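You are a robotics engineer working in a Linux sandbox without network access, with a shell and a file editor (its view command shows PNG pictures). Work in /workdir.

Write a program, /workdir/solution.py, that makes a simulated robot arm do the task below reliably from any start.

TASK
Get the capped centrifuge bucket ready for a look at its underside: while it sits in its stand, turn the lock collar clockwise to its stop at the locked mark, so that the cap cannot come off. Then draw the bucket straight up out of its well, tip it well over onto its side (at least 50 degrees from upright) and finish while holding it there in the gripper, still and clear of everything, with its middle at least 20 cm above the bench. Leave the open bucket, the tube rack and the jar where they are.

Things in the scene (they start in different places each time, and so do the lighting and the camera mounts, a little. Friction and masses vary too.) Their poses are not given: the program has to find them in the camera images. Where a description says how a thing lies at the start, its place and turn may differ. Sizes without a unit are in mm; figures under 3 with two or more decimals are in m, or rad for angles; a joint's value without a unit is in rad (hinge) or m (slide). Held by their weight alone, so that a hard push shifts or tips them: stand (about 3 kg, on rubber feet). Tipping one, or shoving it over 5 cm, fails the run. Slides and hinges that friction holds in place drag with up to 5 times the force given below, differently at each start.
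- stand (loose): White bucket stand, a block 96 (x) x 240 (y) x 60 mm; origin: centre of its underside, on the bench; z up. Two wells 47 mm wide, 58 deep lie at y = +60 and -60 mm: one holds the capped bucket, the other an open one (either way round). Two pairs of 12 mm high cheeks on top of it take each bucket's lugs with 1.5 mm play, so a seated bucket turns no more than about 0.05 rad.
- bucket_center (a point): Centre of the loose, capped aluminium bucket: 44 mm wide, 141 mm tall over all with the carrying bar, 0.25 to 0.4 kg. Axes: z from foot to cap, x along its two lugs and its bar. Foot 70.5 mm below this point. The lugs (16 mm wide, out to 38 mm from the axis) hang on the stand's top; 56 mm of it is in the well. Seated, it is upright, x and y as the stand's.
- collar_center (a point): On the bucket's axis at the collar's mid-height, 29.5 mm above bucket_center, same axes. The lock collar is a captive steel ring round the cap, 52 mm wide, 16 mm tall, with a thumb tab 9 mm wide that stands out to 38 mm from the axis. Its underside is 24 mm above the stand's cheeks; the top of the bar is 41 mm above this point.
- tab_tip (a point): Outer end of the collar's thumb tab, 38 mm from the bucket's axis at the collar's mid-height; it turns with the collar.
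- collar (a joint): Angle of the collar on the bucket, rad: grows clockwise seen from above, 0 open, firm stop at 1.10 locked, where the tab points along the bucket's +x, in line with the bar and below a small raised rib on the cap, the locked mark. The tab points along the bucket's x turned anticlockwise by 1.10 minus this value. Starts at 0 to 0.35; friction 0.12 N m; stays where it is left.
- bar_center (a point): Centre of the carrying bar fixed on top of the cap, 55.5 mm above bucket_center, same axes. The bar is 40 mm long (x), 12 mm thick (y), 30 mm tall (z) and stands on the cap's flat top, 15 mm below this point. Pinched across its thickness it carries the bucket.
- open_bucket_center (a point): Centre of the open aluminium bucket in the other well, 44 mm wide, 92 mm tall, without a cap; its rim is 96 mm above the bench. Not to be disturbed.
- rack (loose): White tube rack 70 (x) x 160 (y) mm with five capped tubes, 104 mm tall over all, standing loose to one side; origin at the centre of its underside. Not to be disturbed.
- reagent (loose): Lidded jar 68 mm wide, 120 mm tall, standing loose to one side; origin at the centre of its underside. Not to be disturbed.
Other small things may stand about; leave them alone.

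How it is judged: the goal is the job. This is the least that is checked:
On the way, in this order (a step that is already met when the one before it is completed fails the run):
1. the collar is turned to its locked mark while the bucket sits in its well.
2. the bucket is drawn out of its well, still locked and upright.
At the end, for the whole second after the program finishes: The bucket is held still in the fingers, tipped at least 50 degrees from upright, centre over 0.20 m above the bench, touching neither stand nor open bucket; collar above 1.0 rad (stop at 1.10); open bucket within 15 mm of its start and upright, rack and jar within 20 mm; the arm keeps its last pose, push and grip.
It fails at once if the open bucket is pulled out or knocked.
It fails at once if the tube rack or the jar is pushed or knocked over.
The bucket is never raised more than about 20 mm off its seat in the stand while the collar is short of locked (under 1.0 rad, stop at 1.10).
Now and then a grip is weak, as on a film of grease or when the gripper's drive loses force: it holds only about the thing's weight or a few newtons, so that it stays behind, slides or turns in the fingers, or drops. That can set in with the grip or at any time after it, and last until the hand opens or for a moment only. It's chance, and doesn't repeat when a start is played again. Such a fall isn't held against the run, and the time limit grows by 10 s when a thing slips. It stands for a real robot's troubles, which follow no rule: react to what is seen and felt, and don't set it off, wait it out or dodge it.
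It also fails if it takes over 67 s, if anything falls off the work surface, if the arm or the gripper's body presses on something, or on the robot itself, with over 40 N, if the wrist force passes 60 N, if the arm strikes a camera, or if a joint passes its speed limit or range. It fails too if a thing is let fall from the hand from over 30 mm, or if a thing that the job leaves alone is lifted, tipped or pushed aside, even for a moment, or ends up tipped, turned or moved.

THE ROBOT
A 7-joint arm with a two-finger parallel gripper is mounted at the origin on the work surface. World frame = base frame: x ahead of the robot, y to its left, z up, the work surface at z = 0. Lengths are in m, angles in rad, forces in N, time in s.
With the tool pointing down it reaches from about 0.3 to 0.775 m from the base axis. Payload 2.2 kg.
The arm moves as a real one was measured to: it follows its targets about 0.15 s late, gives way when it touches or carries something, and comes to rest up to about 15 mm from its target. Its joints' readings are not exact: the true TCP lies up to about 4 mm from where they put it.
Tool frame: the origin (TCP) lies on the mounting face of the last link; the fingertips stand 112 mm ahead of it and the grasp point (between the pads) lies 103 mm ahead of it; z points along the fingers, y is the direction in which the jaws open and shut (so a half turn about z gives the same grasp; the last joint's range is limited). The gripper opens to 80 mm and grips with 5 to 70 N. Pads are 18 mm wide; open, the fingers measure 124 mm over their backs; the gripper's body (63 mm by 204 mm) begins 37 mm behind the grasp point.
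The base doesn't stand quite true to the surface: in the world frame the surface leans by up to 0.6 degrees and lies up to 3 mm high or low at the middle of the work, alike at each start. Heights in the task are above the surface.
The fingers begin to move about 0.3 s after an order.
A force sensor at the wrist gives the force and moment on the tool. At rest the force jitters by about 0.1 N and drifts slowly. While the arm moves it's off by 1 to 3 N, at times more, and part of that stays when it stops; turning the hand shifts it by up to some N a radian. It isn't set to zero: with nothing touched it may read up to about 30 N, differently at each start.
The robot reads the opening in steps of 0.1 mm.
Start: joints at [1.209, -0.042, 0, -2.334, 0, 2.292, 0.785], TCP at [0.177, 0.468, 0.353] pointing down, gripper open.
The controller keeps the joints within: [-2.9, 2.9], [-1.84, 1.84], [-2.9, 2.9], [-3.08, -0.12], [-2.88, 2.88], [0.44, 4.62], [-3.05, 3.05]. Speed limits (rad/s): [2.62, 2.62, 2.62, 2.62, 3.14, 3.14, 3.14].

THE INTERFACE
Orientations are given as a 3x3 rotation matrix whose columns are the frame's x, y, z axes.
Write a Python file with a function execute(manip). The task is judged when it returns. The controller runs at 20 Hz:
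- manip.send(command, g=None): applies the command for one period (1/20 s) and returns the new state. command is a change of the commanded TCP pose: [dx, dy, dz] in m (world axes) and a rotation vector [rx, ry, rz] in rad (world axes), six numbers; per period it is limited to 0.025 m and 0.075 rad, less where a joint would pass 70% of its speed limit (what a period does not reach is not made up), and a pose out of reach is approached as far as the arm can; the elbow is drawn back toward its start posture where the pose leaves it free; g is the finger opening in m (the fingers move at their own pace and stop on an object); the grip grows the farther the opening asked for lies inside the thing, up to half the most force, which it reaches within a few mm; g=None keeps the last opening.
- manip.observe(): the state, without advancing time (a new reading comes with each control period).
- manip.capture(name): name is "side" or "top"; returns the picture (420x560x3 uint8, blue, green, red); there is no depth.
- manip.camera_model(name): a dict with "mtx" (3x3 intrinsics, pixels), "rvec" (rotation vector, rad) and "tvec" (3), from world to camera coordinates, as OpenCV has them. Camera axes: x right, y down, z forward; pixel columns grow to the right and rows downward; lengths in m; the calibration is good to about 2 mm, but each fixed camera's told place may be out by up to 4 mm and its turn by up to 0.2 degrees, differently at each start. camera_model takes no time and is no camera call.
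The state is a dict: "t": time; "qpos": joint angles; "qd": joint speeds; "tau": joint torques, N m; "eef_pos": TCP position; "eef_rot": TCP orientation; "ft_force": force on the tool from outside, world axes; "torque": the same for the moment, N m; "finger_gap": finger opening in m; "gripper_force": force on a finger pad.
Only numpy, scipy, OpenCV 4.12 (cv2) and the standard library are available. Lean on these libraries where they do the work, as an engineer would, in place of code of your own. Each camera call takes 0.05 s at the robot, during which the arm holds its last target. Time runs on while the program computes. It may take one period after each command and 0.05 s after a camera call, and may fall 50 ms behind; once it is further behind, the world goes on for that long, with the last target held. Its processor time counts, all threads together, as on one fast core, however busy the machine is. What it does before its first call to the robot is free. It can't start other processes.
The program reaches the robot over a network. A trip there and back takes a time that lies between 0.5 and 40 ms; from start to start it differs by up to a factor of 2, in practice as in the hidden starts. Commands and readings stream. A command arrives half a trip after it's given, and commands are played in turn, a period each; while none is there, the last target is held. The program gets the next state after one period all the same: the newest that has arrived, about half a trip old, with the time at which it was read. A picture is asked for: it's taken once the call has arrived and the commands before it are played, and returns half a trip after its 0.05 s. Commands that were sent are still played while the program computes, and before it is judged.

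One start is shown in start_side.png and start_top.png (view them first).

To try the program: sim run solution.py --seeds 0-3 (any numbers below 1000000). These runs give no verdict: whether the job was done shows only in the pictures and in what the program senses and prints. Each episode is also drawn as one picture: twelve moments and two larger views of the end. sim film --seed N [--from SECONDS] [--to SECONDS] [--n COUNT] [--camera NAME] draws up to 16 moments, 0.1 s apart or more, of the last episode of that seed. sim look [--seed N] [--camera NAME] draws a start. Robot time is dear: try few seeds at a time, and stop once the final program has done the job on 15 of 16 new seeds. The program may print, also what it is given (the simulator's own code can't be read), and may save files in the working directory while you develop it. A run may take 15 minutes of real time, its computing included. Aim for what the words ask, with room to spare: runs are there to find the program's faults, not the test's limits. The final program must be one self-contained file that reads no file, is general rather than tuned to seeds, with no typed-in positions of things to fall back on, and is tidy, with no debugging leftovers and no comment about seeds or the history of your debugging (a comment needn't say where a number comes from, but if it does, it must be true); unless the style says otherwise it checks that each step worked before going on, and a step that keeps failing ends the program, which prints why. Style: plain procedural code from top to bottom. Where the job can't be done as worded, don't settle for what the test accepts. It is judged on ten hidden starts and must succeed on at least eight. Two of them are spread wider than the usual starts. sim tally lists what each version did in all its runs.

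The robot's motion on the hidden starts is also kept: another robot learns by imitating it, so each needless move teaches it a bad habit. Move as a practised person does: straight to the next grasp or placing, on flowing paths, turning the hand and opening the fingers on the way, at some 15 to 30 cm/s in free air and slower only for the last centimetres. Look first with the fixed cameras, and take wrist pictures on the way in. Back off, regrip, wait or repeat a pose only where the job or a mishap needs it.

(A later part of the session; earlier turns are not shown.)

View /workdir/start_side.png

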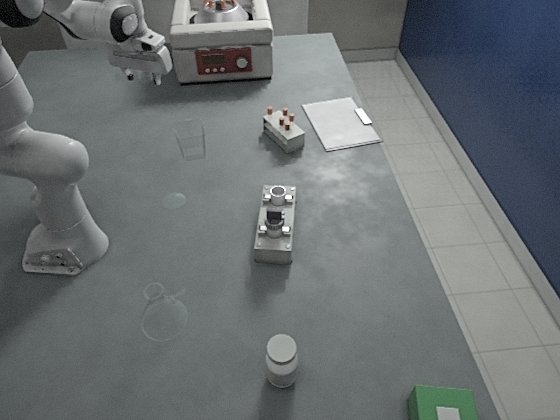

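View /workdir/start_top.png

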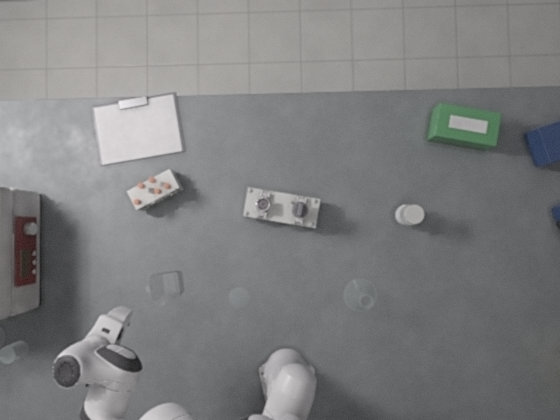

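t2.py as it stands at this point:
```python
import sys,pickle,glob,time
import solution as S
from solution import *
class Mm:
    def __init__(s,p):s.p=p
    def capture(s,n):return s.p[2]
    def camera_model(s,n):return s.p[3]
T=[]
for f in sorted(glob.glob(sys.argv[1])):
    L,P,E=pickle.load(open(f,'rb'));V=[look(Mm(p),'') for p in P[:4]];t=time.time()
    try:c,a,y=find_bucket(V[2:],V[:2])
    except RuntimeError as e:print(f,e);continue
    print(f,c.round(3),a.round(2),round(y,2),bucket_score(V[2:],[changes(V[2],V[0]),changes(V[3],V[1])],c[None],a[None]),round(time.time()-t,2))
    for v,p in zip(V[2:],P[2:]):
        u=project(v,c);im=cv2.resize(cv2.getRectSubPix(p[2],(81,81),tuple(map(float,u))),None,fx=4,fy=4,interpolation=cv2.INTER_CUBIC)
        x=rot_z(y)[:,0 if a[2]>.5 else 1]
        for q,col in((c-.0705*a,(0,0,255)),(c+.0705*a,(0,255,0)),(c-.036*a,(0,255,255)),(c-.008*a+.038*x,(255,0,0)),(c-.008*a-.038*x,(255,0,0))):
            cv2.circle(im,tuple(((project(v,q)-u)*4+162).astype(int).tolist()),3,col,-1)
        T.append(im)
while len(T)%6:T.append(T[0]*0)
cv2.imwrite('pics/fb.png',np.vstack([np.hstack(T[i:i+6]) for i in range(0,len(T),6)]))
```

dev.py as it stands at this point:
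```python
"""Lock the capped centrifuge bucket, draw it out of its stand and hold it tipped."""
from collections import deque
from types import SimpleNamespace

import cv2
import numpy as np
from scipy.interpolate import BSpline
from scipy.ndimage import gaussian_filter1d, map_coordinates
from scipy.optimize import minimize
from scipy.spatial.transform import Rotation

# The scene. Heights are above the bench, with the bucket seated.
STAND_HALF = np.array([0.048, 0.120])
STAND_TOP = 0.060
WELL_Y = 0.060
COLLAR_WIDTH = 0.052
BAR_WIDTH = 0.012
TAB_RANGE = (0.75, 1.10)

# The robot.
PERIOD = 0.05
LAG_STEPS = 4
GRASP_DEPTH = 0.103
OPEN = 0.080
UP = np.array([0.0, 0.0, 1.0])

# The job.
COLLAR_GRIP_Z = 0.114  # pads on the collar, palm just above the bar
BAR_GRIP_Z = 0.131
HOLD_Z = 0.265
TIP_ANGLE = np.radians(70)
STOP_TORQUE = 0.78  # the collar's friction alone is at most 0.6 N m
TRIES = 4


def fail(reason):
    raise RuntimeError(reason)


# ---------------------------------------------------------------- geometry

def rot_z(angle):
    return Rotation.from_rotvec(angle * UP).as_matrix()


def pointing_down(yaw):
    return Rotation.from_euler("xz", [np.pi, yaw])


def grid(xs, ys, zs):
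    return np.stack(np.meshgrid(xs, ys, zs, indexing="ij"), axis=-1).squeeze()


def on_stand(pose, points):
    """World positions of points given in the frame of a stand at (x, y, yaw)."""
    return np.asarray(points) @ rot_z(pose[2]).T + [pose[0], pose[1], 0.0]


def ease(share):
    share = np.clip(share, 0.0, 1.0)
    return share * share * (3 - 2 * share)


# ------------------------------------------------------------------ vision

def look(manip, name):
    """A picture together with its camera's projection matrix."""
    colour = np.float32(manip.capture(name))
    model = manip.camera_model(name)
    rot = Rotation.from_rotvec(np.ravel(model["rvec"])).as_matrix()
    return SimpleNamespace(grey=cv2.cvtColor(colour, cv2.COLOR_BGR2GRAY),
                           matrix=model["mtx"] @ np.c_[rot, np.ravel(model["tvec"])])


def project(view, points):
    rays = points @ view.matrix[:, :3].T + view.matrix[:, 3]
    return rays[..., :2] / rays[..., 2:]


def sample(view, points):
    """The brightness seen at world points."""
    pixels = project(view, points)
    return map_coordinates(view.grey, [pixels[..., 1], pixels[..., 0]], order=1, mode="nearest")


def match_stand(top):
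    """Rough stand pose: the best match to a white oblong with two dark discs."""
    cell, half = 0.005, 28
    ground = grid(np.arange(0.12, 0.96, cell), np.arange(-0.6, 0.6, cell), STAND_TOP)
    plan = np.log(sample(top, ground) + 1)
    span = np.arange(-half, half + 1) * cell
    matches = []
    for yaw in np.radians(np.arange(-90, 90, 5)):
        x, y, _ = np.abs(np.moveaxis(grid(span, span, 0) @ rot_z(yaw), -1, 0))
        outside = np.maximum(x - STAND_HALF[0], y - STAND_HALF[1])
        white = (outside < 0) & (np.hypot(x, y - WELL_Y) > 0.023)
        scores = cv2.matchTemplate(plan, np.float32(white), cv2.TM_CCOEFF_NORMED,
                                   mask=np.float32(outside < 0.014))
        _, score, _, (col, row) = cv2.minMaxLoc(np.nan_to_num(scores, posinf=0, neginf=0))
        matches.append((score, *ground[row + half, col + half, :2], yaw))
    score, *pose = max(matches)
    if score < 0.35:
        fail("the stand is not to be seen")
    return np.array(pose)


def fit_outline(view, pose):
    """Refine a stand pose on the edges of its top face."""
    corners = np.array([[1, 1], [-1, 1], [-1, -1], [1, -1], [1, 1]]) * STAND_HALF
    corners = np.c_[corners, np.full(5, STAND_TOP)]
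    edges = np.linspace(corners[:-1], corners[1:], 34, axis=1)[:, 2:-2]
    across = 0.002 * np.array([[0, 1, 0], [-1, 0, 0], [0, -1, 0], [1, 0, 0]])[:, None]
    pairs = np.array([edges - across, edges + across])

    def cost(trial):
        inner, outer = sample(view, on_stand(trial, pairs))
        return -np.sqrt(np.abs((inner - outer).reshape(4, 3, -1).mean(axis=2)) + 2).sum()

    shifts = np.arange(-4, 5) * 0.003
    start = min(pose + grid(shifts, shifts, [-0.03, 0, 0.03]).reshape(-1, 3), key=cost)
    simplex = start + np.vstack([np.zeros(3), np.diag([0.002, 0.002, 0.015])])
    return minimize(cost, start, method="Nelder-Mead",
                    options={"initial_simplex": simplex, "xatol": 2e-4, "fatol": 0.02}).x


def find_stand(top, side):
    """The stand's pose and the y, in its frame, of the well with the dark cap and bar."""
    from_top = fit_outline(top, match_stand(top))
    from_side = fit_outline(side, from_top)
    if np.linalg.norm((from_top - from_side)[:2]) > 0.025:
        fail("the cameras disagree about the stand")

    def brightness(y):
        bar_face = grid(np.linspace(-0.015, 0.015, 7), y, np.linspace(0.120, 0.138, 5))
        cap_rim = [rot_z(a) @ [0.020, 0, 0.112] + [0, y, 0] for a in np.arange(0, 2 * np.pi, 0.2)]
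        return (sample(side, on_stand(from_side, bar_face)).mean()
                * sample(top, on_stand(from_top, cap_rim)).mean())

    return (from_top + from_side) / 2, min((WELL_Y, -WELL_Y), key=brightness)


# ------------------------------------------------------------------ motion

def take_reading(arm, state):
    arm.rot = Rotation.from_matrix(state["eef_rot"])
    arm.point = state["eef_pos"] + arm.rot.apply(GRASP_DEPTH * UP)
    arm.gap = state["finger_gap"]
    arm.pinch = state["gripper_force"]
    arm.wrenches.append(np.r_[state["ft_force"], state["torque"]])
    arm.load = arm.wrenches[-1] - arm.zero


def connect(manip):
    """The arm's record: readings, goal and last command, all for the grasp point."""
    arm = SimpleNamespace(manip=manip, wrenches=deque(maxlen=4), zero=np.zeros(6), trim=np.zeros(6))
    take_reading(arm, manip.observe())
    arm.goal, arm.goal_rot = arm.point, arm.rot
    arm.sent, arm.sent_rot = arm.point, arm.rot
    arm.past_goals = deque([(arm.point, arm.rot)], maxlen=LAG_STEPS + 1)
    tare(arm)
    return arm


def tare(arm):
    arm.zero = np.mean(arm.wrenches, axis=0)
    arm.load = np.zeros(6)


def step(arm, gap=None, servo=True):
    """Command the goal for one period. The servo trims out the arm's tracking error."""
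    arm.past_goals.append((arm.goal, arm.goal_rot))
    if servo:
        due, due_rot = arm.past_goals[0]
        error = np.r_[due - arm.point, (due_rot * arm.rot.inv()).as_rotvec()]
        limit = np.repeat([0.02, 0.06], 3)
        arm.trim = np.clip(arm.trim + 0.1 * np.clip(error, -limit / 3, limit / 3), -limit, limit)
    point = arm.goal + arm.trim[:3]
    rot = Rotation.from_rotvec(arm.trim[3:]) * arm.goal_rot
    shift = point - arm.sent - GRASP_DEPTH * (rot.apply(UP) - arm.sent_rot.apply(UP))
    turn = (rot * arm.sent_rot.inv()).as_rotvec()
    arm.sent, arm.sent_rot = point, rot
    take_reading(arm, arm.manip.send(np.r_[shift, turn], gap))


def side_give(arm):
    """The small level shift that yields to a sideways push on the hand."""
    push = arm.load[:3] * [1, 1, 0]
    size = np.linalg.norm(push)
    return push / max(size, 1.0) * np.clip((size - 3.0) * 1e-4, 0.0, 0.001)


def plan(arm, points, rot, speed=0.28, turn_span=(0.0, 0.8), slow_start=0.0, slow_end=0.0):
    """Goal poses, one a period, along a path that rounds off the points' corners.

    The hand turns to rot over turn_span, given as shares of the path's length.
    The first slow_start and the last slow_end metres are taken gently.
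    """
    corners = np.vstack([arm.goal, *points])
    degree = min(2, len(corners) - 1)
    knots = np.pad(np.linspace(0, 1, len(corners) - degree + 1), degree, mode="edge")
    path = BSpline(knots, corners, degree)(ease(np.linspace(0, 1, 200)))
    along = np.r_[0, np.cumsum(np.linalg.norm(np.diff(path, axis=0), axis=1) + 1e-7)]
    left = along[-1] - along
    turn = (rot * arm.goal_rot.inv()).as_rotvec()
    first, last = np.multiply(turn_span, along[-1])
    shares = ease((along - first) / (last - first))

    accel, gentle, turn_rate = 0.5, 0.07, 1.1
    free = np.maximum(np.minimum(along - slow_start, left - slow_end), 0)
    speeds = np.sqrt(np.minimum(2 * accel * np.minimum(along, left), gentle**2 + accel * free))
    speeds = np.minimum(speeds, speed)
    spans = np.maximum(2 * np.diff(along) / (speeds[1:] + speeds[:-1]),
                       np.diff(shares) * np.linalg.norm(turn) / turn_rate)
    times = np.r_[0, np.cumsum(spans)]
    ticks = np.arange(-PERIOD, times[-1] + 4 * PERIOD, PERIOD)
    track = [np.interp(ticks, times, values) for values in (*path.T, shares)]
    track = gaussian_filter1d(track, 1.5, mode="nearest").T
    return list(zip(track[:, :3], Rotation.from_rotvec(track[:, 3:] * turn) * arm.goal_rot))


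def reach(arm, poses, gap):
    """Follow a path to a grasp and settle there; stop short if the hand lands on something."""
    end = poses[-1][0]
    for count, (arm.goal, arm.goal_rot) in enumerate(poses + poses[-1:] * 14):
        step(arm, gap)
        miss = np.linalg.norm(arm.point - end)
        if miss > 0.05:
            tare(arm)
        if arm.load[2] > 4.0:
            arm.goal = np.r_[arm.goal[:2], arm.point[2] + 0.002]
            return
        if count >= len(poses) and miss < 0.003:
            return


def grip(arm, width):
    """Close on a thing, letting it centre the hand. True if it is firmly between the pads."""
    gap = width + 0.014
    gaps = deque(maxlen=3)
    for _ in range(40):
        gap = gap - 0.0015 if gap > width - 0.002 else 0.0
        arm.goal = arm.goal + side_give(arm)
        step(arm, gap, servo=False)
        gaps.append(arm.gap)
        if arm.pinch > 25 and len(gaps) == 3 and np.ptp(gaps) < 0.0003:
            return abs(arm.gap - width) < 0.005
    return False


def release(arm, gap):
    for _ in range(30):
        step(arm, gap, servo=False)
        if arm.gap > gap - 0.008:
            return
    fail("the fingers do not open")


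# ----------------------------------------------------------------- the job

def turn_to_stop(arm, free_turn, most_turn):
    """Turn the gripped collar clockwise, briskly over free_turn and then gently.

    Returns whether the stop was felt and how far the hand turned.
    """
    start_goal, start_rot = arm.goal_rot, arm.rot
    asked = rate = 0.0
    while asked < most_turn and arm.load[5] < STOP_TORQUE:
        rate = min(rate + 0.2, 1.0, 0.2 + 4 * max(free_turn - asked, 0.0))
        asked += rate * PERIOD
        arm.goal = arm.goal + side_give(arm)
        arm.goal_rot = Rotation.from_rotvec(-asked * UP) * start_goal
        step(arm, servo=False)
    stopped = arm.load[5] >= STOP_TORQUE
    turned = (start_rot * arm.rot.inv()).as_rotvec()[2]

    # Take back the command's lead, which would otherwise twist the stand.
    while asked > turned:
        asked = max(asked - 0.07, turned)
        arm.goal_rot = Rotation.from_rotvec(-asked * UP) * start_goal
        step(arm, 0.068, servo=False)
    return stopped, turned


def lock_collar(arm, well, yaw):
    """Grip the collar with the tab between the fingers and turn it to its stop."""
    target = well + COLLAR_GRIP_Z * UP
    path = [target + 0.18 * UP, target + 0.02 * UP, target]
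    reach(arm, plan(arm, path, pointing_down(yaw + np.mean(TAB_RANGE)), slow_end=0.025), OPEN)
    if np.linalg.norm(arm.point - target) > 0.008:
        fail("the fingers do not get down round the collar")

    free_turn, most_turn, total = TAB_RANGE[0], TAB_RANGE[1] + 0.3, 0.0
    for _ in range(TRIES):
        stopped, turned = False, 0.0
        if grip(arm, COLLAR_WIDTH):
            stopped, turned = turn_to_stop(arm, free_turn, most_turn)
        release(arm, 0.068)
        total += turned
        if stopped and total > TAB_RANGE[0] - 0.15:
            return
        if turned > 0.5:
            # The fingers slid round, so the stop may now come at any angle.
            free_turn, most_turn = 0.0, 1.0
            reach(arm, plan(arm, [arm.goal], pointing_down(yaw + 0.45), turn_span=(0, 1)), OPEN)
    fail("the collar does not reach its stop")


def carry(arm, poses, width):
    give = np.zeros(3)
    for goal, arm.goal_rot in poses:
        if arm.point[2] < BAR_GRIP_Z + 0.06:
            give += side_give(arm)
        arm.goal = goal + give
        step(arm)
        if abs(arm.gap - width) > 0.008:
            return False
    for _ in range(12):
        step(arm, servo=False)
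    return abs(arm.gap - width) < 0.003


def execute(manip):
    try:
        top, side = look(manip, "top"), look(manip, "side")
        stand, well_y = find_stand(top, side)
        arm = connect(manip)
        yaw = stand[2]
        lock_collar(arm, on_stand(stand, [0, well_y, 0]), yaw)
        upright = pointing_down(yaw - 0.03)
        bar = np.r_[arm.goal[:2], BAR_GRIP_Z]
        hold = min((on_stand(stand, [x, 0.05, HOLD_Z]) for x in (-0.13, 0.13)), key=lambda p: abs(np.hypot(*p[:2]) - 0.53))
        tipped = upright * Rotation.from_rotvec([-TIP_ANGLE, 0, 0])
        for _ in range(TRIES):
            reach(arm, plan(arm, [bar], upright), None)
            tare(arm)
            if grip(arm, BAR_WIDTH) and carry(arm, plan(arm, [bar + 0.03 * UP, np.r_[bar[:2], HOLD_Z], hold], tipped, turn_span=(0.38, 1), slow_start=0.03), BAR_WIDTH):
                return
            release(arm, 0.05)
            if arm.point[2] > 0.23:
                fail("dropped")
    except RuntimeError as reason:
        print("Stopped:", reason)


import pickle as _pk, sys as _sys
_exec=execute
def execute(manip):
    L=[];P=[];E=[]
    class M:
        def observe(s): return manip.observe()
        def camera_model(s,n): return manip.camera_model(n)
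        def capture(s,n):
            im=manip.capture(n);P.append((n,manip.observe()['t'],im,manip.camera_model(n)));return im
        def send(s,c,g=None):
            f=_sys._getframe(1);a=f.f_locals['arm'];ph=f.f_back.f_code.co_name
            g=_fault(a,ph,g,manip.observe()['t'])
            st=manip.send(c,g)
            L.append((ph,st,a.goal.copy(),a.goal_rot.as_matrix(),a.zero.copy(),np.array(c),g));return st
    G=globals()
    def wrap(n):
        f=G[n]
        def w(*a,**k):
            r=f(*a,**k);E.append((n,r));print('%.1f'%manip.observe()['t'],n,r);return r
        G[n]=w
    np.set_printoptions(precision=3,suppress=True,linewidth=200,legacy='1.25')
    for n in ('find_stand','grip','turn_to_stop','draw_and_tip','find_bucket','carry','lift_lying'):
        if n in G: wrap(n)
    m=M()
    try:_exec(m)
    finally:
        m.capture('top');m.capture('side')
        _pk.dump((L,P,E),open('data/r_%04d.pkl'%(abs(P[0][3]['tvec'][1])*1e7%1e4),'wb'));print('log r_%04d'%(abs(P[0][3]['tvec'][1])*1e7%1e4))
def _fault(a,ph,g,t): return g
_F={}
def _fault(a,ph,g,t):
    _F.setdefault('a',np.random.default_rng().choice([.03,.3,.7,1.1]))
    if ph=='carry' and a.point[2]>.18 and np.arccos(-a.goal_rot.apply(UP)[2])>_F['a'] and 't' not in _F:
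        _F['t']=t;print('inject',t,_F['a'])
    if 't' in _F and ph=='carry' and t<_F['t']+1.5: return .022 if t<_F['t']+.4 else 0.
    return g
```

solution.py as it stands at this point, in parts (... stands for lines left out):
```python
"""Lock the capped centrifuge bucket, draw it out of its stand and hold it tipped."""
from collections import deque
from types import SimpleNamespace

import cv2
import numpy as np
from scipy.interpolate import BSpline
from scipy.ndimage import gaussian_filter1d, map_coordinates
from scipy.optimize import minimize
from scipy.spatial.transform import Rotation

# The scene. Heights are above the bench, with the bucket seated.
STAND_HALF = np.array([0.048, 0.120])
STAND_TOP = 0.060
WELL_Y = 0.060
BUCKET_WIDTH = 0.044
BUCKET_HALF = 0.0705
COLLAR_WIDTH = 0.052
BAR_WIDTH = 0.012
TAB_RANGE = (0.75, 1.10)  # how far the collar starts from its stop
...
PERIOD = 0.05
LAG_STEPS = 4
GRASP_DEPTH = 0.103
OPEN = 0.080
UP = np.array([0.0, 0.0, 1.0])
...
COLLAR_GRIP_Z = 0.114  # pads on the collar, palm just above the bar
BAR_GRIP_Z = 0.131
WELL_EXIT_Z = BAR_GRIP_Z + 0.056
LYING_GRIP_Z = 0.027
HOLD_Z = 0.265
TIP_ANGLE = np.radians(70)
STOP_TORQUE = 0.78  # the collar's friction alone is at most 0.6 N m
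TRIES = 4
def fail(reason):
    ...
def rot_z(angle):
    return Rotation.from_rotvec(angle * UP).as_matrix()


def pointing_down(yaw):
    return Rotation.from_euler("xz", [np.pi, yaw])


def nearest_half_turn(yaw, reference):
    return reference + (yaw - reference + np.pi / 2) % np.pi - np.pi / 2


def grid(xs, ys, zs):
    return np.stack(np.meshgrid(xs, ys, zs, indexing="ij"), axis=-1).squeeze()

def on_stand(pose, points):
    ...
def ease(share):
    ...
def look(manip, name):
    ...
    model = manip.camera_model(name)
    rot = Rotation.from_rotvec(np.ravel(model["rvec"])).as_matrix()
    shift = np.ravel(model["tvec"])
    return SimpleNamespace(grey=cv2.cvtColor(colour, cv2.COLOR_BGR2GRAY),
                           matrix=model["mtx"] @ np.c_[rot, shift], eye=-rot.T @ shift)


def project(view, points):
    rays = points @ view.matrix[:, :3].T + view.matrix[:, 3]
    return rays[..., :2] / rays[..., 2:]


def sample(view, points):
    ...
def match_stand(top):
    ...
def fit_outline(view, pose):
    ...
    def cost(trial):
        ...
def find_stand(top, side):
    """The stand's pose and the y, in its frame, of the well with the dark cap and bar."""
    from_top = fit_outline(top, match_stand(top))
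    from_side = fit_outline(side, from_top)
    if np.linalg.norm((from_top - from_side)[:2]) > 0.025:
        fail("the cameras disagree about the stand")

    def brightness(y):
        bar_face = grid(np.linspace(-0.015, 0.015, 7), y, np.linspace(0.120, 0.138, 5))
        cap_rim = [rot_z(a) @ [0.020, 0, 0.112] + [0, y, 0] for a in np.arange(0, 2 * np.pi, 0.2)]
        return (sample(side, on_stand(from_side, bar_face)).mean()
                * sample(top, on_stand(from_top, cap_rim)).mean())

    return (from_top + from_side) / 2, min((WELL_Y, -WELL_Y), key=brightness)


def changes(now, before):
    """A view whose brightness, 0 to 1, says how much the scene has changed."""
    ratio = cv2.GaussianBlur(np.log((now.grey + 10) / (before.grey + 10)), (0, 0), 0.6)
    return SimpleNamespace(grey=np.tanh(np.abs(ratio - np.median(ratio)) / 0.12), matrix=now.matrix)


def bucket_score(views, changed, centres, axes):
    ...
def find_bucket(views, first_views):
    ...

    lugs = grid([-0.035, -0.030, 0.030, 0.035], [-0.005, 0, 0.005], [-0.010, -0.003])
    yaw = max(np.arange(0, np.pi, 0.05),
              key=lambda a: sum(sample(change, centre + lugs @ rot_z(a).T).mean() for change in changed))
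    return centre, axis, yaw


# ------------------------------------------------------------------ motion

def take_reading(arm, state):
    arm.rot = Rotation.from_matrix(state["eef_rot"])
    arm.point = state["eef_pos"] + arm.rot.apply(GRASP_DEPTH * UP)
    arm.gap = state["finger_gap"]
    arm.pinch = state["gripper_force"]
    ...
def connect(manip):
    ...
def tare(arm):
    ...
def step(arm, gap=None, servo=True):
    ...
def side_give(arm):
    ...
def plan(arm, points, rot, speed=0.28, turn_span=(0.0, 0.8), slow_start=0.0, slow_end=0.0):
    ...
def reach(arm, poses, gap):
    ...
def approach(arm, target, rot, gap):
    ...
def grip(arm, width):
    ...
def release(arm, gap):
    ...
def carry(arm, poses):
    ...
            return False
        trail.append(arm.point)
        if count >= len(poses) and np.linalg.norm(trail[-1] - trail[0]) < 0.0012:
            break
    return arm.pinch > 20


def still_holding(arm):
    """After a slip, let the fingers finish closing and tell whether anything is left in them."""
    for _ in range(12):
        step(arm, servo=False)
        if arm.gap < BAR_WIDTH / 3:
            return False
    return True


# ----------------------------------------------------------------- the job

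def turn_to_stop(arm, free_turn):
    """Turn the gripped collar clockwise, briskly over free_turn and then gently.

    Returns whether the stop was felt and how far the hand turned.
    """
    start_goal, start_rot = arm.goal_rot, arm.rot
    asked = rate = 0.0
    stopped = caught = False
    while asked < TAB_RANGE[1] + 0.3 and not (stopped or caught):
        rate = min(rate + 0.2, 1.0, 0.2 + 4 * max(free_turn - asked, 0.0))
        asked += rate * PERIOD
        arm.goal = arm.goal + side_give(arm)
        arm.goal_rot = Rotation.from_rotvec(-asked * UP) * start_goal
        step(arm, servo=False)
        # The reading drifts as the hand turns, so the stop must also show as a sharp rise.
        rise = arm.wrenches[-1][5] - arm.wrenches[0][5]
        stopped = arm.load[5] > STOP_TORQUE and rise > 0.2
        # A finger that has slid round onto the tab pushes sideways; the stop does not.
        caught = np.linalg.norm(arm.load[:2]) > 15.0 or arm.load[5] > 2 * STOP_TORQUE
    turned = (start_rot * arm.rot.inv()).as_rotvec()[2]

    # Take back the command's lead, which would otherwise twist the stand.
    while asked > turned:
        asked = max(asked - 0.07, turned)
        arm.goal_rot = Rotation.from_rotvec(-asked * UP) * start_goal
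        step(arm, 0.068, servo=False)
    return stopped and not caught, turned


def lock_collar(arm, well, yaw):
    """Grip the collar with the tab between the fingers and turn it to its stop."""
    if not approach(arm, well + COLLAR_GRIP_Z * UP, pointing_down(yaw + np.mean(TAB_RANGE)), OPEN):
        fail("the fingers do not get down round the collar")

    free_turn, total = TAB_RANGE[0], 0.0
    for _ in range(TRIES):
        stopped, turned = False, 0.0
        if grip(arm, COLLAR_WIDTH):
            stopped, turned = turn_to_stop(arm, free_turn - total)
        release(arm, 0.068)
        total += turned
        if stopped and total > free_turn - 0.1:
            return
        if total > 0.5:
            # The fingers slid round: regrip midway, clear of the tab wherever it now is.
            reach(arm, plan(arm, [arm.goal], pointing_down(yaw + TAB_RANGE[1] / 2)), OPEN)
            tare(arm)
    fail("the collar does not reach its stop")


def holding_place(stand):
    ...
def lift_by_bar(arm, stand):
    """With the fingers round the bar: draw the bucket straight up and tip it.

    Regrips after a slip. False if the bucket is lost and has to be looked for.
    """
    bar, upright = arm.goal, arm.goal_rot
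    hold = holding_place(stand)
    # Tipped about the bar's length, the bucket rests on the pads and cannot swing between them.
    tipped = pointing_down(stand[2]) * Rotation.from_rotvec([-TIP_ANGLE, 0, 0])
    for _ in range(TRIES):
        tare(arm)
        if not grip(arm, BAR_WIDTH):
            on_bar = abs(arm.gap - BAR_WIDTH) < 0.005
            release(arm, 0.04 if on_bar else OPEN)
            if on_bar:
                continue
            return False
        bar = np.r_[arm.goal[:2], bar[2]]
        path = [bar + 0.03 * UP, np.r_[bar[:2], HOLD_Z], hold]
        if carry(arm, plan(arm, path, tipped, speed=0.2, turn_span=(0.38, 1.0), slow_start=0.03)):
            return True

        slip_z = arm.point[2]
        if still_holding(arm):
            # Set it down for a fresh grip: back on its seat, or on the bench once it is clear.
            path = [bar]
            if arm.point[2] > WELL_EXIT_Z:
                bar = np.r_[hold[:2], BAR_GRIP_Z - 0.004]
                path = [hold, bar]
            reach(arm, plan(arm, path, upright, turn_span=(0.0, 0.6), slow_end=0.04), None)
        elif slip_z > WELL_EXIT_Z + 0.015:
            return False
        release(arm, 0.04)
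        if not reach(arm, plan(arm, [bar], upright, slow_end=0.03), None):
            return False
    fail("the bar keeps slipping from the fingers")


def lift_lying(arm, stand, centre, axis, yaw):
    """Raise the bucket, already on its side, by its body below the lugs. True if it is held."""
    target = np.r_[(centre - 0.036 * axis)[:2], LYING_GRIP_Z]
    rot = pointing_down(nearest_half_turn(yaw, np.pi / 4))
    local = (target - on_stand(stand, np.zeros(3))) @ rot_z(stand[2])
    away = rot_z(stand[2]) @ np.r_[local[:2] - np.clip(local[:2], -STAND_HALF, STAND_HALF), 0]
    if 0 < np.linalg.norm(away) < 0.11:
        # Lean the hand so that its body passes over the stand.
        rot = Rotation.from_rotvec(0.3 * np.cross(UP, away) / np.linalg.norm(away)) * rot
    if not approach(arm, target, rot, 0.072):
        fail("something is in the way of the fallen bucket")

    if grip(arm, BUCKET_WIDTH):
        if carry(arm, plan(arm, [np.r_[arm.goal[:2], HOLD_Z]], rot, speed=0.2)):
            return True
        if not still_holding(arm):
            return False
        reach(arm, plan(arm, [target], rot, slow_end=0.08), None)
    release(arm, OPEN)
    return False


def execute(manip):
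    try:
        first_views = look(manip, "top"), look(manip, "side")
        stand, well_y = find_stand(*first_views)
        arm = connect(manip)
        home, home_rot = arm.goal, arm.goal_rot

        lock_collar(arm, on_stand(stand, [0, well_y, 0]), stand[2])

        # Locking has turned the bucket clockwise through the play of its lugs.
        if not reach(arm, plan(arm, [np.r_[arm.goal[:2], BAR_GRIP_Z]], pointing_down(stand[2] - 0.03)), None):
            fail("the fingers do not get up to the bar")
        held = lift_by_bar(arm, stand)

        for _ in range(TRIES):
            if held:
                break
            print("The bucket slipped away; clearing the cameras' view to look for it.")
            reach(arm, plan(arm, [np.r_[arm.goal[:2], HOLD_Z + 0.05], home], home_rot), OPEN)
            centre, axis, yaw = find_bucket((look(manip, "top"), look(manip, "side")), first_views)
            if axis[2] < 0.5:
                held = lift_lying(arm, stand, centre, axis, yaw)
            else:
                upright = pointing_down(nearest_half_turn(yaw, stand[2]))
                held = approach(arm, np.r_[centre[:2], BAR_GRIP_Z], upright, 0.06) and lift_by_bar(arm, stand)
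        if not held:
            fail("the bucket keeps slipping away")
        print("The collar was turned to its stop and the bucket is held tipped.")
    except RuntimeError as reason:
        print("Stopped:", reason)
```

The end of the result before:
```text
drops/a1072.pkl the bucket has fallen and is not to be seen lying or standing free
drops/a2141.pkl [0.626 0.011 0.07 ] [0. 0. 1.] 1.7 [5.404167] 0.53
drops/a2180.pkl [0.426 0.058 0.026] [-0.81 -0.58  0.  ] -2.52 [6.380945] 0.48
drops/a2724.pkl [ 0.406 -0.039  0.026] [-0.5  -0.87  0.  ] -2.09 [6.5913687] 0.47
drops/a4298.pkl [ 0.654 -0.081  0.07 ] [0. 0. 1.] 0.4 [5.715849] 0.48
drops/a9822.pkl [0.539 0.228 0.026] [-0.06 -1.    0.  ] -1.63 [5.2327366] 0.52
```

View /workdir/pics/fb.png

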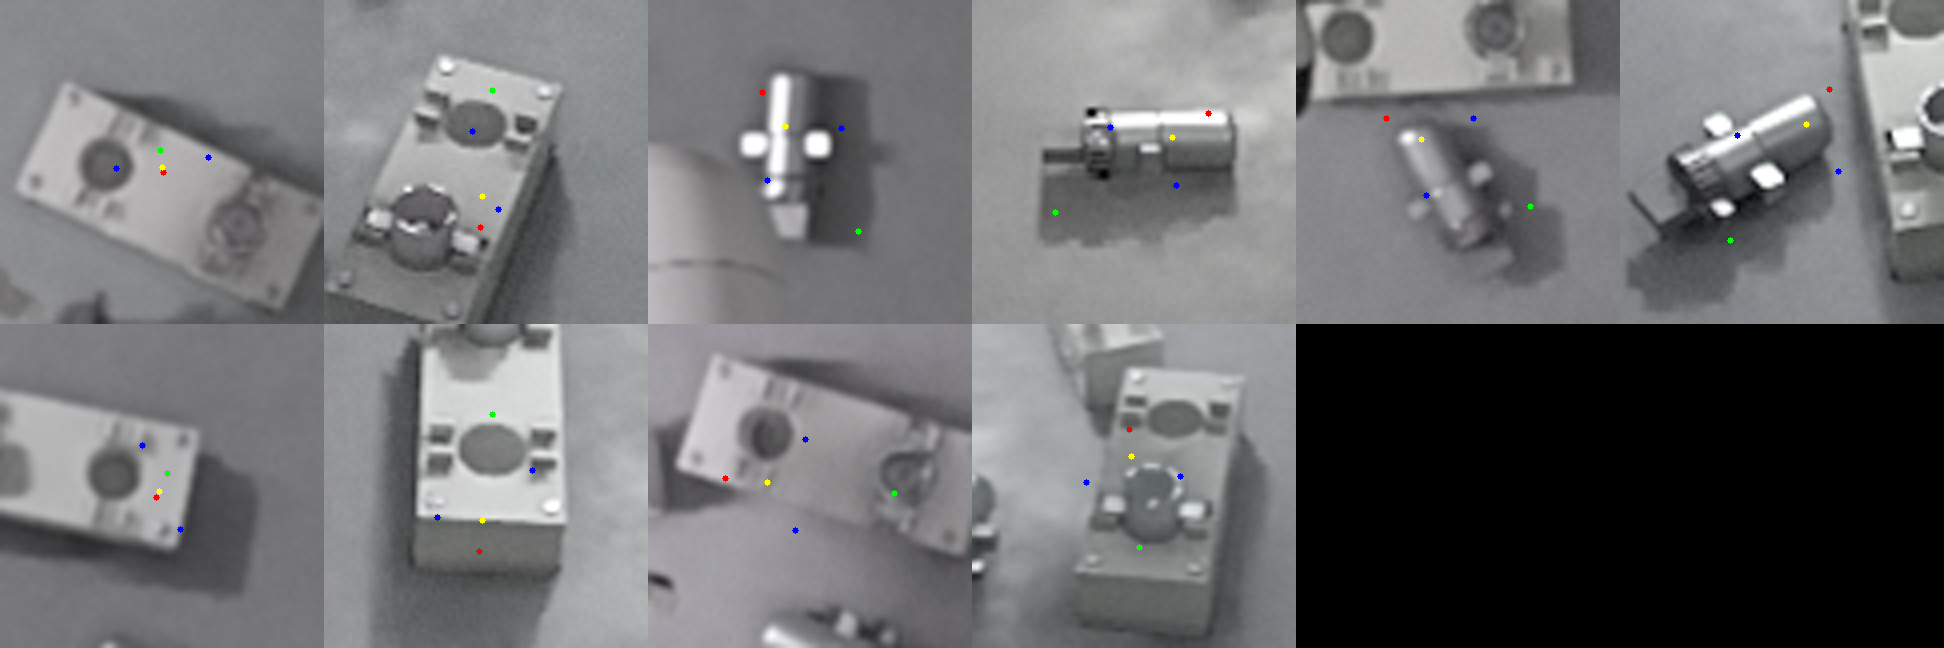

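```bash
cd /workdir; python3 - <<'E'
s=open('solution.py').read()
def rep(a,b):
    global s
    assert a in s,a
    s=s.replace(a,b)
a=s.index("def changes");b=s.index("# ------------------------------------------------------------------ motion")
s=s[:a]+'''def new_edges(now, before):
    """Edges that have appeared: complex, of size 0 to 1 and at twice the gradient's angle."""
    slopes = []
    for view in (now, before):
        down, right = np.gradient(cv2.GaussianBlur(np.log(view.grey + 10), (0, 0), 0.6))
        slopes.append(right + 1j * down)
    size = np.minimum(np.abs(slopes[0]), np.abs(slopes[0] - slopes[1]))
    return np.tanh(size / 0.06) * np.exp(2j * np.angle(slopes[0]))


def bucket_edges(toward_eye):
    """Short strokes (start, end) along the edges that the bucket shows, in its own frame."""
    front = np.arctan2(toward_eye[1], toward_eye[0])

    def around(radius, angles, z):
        return np.c_[radius * np.cos(front + angles), radius * np.sin(front + angles), np.full(len(angles), z)]

    # The body's sides and its lengthwise shading, then the rims of foot, collar and cap, in mm.
    stripes = np.arcsin([-1, -0.5, 0.5, 1])
    lines = list(np.linspace(around(22, stripes, -64), around(22, stripes, -18), 9, axis=1))
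    lines += list(np.linspace(around(22, stripes, 4), around(22, stripes, 20), 4, axis=1))
    near_half, whole = np.linspace(-1.5, 1.5, 11), np.linspace(0, 2 * np.pi, 21)
    lines += [around(21, whole if toward_eye[2] < -0.3 else near_half, -68), around(26, near_half, 21.5),
              around(26, whole if toward_eye[2] > 0.3 else near_half, 37.5)]
    # The lugs and the bar.
    face = np.sign(toward_eye[1])
    for x in (-1, 1):
        lug = np.array([[24, 4, -15], [38, 4, -15], [38, 4, 0], [24, 4, 0]]) * [x, face, 1]
        bar = np.array([[20, 3, 44], [20, 3, 70.5], [0, 3, 70.5]]) * [x, face, 1]
        for corners in (lug, bar):
            lines += list(np.linspace(corners[:-1], corners[1:], 5, axis=1))
    return np.concatenate([[line[:-1], line[1:]] for line in lines], axis=1) / 1000


def best_bucket(views, edge_maps, spot, shifts, rots):
    """Score, centre and orientation of the bucket near a spot that best fits the new edges."""
    centres = spot + grid(shifts, shifts, 0).reshape(-1, 3)
    fits = []
    for rot in rots:
        scores = 0.0
        for view, edges in zip(views, edge_maps):
            sight = (view.eye - spot) / np.linalg.norm(view.eye - spot)
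            start, end = project(view, spot + bucket_edges(rot.inv().apply(sight)) @ rot.as_matrix().T)
            normals = (end - start) @ [1j, -1]
            pixels = (start + end) / 2 + (project(view, centres) - project(view, spot))[:, None]
            found = map_coordinates(edges, [pixels[..., 1], pixels[..., 0]], order=0)
            scores += np.real(found @ (np.conj(normals)**2 / np.abs(normals))) / np.abs(normals).sum()
        fits.append((scores.max() / len(views), centres[np.argmax(scores)], rot))
    return max(fits, key=lambda fit: fit[0])


def find_bucket(views, first_views):
    """Centre and orientation of the fallen bucket, lying on the bench or upright."""
    edge_maps = [new_edges(now, before) for now, before in zip(views, first_views)]
    ground = grid(np.arange(0.25, 0.85, 0.005), np.arange(-0.45, 0.45, 0.005), 0.04)
    busy = [map_coordinates(cv2.GaussianBlur(np.abs(edges), (0, 0), 6), project(view, ground).T[::-1], order=1).T
            for view, edges in zip(views, edge_maps)]
    busy = np.minimum(*busy)
    peaks = busy == maximum_filter(busy, 15)
    spots = ground[peaks][np.argsort(busy[peaks])[-2:]]

    lying = Rotation.from_euler("xz", grid(90, np.arange(0, 360, 10), 0)[:, :2], degrees=True)
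    upright = Rotation.from_euler("z", np.arange(0, 180, 15)[:, None], degrees=True)
    fits = []
    for spot in spots:
        for height, rots in ((COLLAR_WIDTH / 2, lying), (BUCKET_HALF, upright)):
            _, centre, rot = best_bucket(views, edge_maps, np.r_[spot[:2], height], np.arange(-12, 13) * 0.004, rots)
            rots = [Rotation.from_rotvec(yaw * UP) * rot * Rotation.from_rotvec(roll * UP)
                    for yaw in np.linspace(-0.1, 0.1, 5) for roll in (-0.4, 0.0, 0.4)]
            fits.append(best_bucket(views, edge_maps, centre, np.arange(-4, 5) * 0.0015, rots))
    score, centre, rot = max(fits, key=lambda fit: fit[0])
    print(np.round([f[0] for f in fits],2))
    if score < 0.2:
        fail("the bucket has fallen and is not to be seen lying or standing free")
    return centre, rot


'''+s[b:]
rep("gaussian_filter1d, map_coordinates","gaussian_filter1d, map_coordinates, maximum_filter")
rep('''def nearest_half_turn(yaw, reference):
    return''','''def line_yaw(direction, reference):
    """The yaw of a line, taken the way round that is nearer to the reference yaw."""
    yaw = np.arctan2(direction[1], direction[0])
    return''')
rep("centre, axis, yaw):","centre, axis):")
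rep("nearest_half_turn(yaw, np.pi / 4)","line_yaw(axis, np.pi / 4)")
rep("nearest_half_turn(yaw, stand[2])","line_yaw(along_bar, stand[2])")
rep('''            centre, axis, yaw = find_bucket((look(manip, "top"), look(manip, "side")), first_views)
''','''            centre, rot = find_bucket([look_again(manip, view) for view in first_views], first_views)
            along_bar, _, axis = rot.as_matrix().T
''')
rep("centre, axis, yaw)\n","centre, axis)\n")
a=s.index("def look");b=s.index("def project")
s=s[:a]+'''def grey_picture(manip, name):
    return cv2.cvtColor(np.float32(manip.capture(name)), cv2.COLOR_BGR2GRAY)


def look(manip, name):
    """A view: a picture together with its camera's projection matrix and place."""
    model = manip.camera_model(name)
    rot = Rotation.from_rotvec(np.ravel(model["rvec"])).as_matrix()
    shift = np.ravel(model["tvec"])
    return SimpleNamespace(name=name, grey=grey_picture(manip, name),
                           matrix=model["mtx"] @ np.c_[rot, shift], eye=-rot.T @ shift)


def look_again(manip, view):
    return SimpleNamespace(**{**vars(view), "grey": grey_picture(manip, view.name)})


'''+s[b:]
rep('''of the well with the dark cap and bar."""''','''of the well with the dark cap and bar.

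    Also corrects the two views' matrices so that they agree on the stand's place.
    """''')
rep('''    def brightness(y):''','''    stand = (from_top + from_side) / 2
    for view, seen in ((top, from_top), (side, from_side)):
        view.matrix[:, 3] += view.matrix[:, :2] @ (seen - stand)[:2]

    def brightness(y):''')
rep('''        return (sample(side, on_stand(from_side, bar_face)).mean()
                * sample(top, on_stand(from_top, cap_rim)).mean())''','''        return sample(side, on_stand(stand, bar_face)).mean() * sample(top, on_stand(stand, cap_rim)).mean()''')
rep("return (from_top + from_side) / 2, min","return stand, min")
open('solution.py','w').write(s)
t=open('t2.py').read()
t=t.replace("    try:c,a,y=find_bucket(V[2:],V[:2])","    find_stand(*V[:2]);V[2].matrix=V[0].matrix;V[3].matrix=V[1].matrix;t=time.time()\n    try:c,r=find_bucket(V[2:],V[:2]);x,_,a=r.as_matrix().T")
t=t.replace("round(y,2),bucket_score(V[2:],[changes(V[2],V[0]),changes(V[3],V[1])],c[None],a[None]),","").replace("        x=rot_z(y)[:,0 if a[2]>.5 else 1]\n","")
open('t2.py','w').write(t)
E
python3 t2.py 'drops/a*'
```

View /workdir/pics/fb.png

```text
[0.21 0.14 0.19 0.26]
drops/a1072.pkl [ 0.386 -0.116  0.07 ] [0. 0. 1.] 1.7
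[0.17 0.18 0.19 0.38]
drops/a2141.pkl [0.482 0.071 0.07 ] [0. 0. 1.] 1.7
[0.2  0.18 0.44 0.25]
drops/a2180.pkl [0.432 0.079 0.026] [-1.   0.1  0. ] 1.95
[0.2  0.24 0.44 0.25]
drops/a2724.pkl [ 0.375 -0.033  0.026] [-0.81 -0.58  0.  ] 1.94
[0.16 0.2  0.43 0.26]
drops/a4298.pkl [ 0.487 -0.09   0.026] [-0.5  -0.87  0.  ] 1.66
[0.18 0.16 0.35 0.21]
drops/a9822.pkl [0.39  0.182 0.026] [-0.29 -0.96  0.  ] 1.46
```

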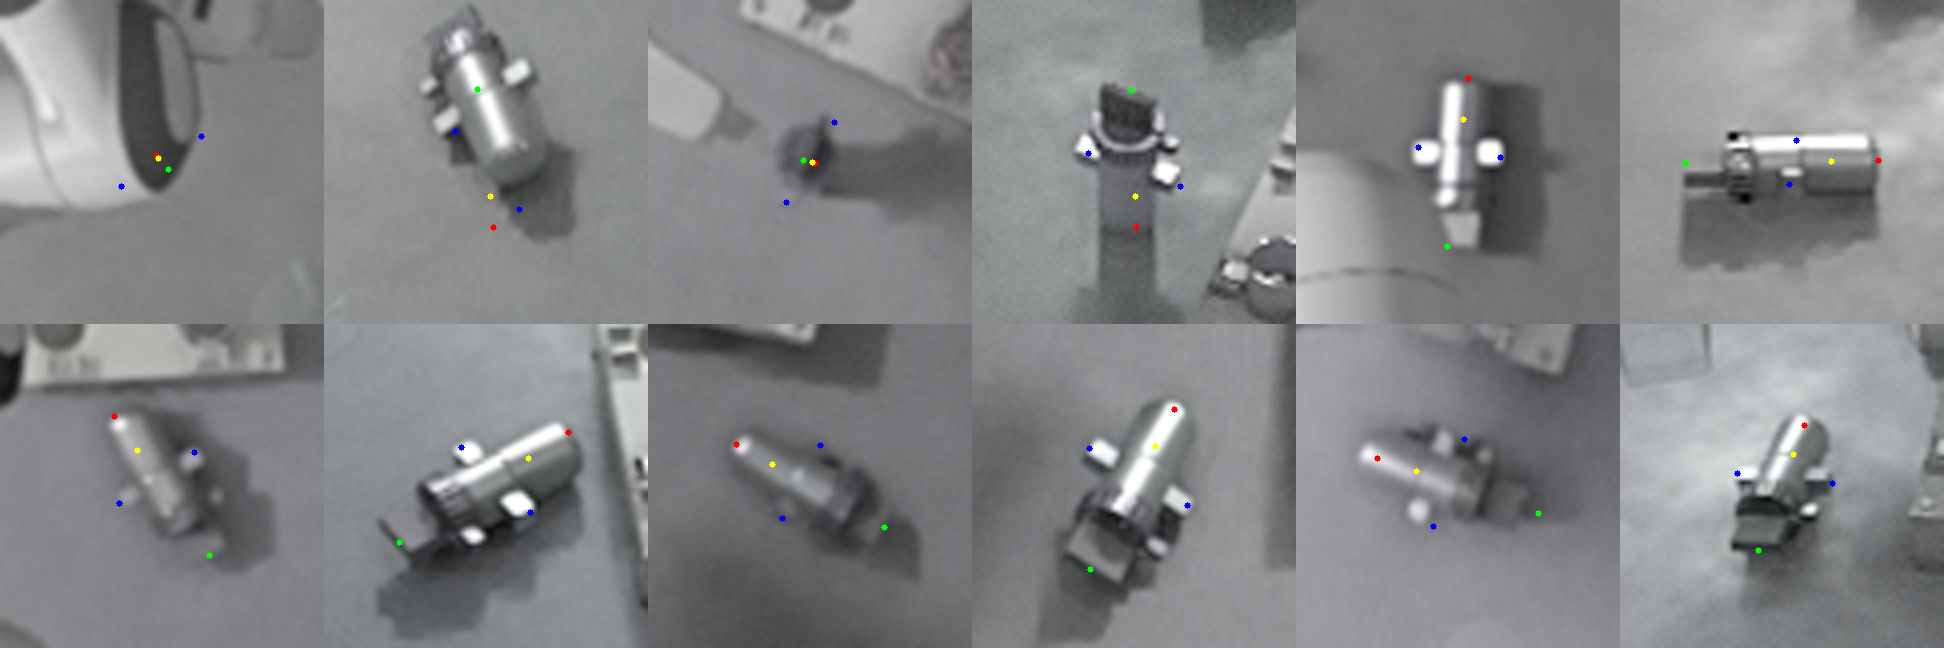

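```bash
cd /workdir; sed -i '/print(np.round(\[f\[0\]/d; s/if score < 0.2:/if score < 0.26:/; s/centre - 0.036 \* axis/centre - 0.040 * axis/' solution.py
sed -i "s/E.append((n,r));print('%.1f'%manip.observe()\['t'\],n,r)/E.append((n,r));print('%.1f'%manip.observe()['t'],n,(r[0],r[1].apply(UP)) if n=='find_bucket' else r)/" harness.txt
cat > fault.txt <<'E'
_F={}
_fs=find_stand
def find_stand(*a):
    r=_fs(*a);x=r[0][0]
    tab={.642:.3,.513:'stay',.599:1.1,.679:'collar',.573:.03,.562:'early',.467:.9,.623:'collar2'}
    _F['a']=tab[min(tab,key=lambda k:abs(k-x))];print('fault',_F['a']);return r
def _fault(a,ph,g,t):
    k=_F['a']
    if k in('collar','collar2'):
        if ph=='turn_to_stop':_F.setdefault('t',t)
        if ph=='release':_F['done']=1
        return (.0535 if k=='collar' else .0512) if ph=='turn_to_stop' and 'done' not in _F and g is None else g
    if ph=='carry' and 't' not in _F and (k=='stay' or (a.point[2]>.145 if k=='early' else a.point[2]>.18 and np.arccos(-a.goal_rot.apply(UP)[2])>k)):_F['t']=t
    if 't' in _F and ph in('carry','still_holding') and t<_F['t']+2: return (.014 if k in('stay','early') else .022) if t<_F['t']+(.6 if k=='stay' else .4) else 0.
    return g
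E
cat solution.py harness.txt fault.txt > dev.py;sim run dev.py --seeds 2-9 | grep -v printed
```

```text
seed 2: ran (26.46 s, 1.0 s of it while the program computed)
  peaks (forces smoothed over 0.04 s; joint_speed as a share of its limit): {'wrist_N': 5.64, 'joint_speed': 0.31}
    fault 0.3
    0.3 find_stand (array([ 0.642, -0.058, -0.404]), 0.06)
    5.5 grip True
    8.0 turn_to_stop (True, 0.9843013684426364)
    10.2 grip True
    12.1 carry False
    The bucket slipped away; clearing the cameras' view to look for it.
    17.9 find_bucket (array([ 0.479, -0.084,  0.026]), array([-0.68 , -0.733,  0.   ]))
    22.9 grip True
    25.0 carry True
    25.0 lift_lying True
    The collar was turned to its stop and the bucket is held tipped.
    log r_2180
seed 3: ran (17.92 s, 0.15 s of it while the program computed)
  peaks (forces smoothed over 0.04 s; joint_speed as a share of its limit): {'wrist_N': 6.07, 'joint_speed': 0.38}
    fault stay
    0.3 find_stand (array([ 0.513, -0.006,  0.08 ]), 0.06)
    4.9 grip True
    6.8 turn_to_stop (True, 0.8228324770956177)
    9.0 grip True
    10.1 carry False
    13.2 grip True
    16.4 carry True
    The collar was turned to its stop and the bucket is held tipped.
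    log r_2724
seed 4: ran (21.31 s, 0.22 s of it while the program computed)
  peaks (forces smoothed over 0.04 s; joint_speed as a share of its limit): {'wrist_N': 12.38, 'joint_speed': 0.42}
    fault 1.1
    0.4 find_stand (array([ 0.599,  0.002, -0.421]), 0.06)
    5.3 grip True
    7.2 turn_to_stop (True, 0.8295033709221505)
    9.4 grip True
    12.0 carry False
    17.0 grip True
    19.8 carry True
    The collar was turned to its stop and the bucket is held tipped.
    log r_2141
seed 5: ran (24.67 s, 0.36 s of it while the program computed)
  peaks (forces smoothed over 0.04 s; joint_speed as a share of its limit): {'wrist_N': 5.05, 'joint_speed': 0.33}
    fault collar
    0.5 find_stand (array([ 0.679,  0.016, -0.219]), -0.06)
    5.8 grip True
    10.1 turn_to_stop (False, 1.35748935883343)
    12.6 grip True
    17.7 turn_to_stop (True, 0.8819751611488199)
    19.9 grip True
    23.2 carry True
    The collar was turned to its stop and the bucket is held tipped.
    log r_4298
seed 6: ran (27.47 s, 0.9 s of it while the program computed)
  peaks (forces smoothed over 0.04 s; joint_speed as a share of its limit): {'wrist_N': 13.31, 'joint_speed': 0.7}
    fault 0.03
    0.4 find_stand (array([ 0.573, -0.135, -0.122]), -0.06)
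    5.9 grip True
    9.2 turn_to_stop (True, 1.1256542390605062)
    11.4 grip True
    13.1 carry False
    The bucket slipped away; clearing the cameras' view to look for it.
    18.9 find_bucket (array([ 0.476, -0.003,  0.026]), array([0.124, 0.992, 0.   ]))
    23.8 grip True
    26.0 carry True
    26.0 lift_lying True
    The collar was turned to its stop and the bucket is held tipped.
    log r_1072
seed 7: ran (17.15 s, 0.84 s of it while the program computed)
  peaks (forces smoothed over 0.04 s; joint_speed as a share of its limit): {'wrist_N': 5.96, 'joint_speed': 0.33}
    fault early
    0.3 find_stand (array([ 0.562,  0.203, -0.268]), 0.06)
    4.7 grip True
    8.0 turn_to_stop (True, 1.1041017107156808)
    10.2 grip True
    11.7 carry False
    The bucket slipped away; clearing the cameras' view to look for it.
    Stopped: the bucket has fallen and is not to be seen lying or standing free
    log r_9822
seed 8: ran (32.09 s, 1.12 s of it while the program computed)
  peaks (forces smoothed over 0.04 s; joint_speed as a share of its limit): {'wrist_N': 8.46, 'joint_speed': 0.4}
    fault 0.9
    0.4 find_stand (array([0.467, 0.098, 0.287]), -0.06)
    5.0 grip True
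    8.4 turn_to_stop (True, 1.1086824582759371)
    10.5 grip True
    13.0 carry False
    18.4 grip False
    The bucket slipped away; clearing the cameras' view to look for it.
    23.7 find_bucket (array([0.67 , 0.149, 0.026]), array([ 0.05 , -0.999,  0.   ]))
    28.5 grip True
    30.6 carry True
    30.6 lift_lying True
    The collar was turned to its stop and the bucket is held tipped.
    log r_6382
seed 9: ran (18.24 s, 0.22 s of it while the program computed)
  peaks (forces smoothed over 0.04 s; joint_speed as a share of its limit): {'wrist_N': 6.79, 'joint_speed': 0.49}
    fault collar2
    0.4 find_stand (array([ 0.623, -0.06 ,  0.275]), -0.06)
    5.8 grip True
    7.9 turn_to_stop (True, 0.8832746326832022)
    10.1 grip True
    10.9 carry False
    13.7 grip True
    16.8 carry True
    The collar was turned to its stop and the bucket is held tipped.
    log r_7216
seed 2 drawn, picture: /workdir/pics/film_41_2.png
seed 3 drawn, picture: /workdir/pics/film_41_3.png
seed 4 drawn, picture: /workdir/pics/film_41_4.png
seed 5 drawn, picture: /workdir/pics/film_41_5.png
seed 6 drawn, picture: /workdir/pics/film_41_6.png
seed 7 drawn, picture: /workdir/pics/film_41_7.png
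seed 8 drawn, picture: /workdir/pics/film_41_8.png
seed 9 drawn, picture: /workdir/pics/film_41_9.png
8 run
```

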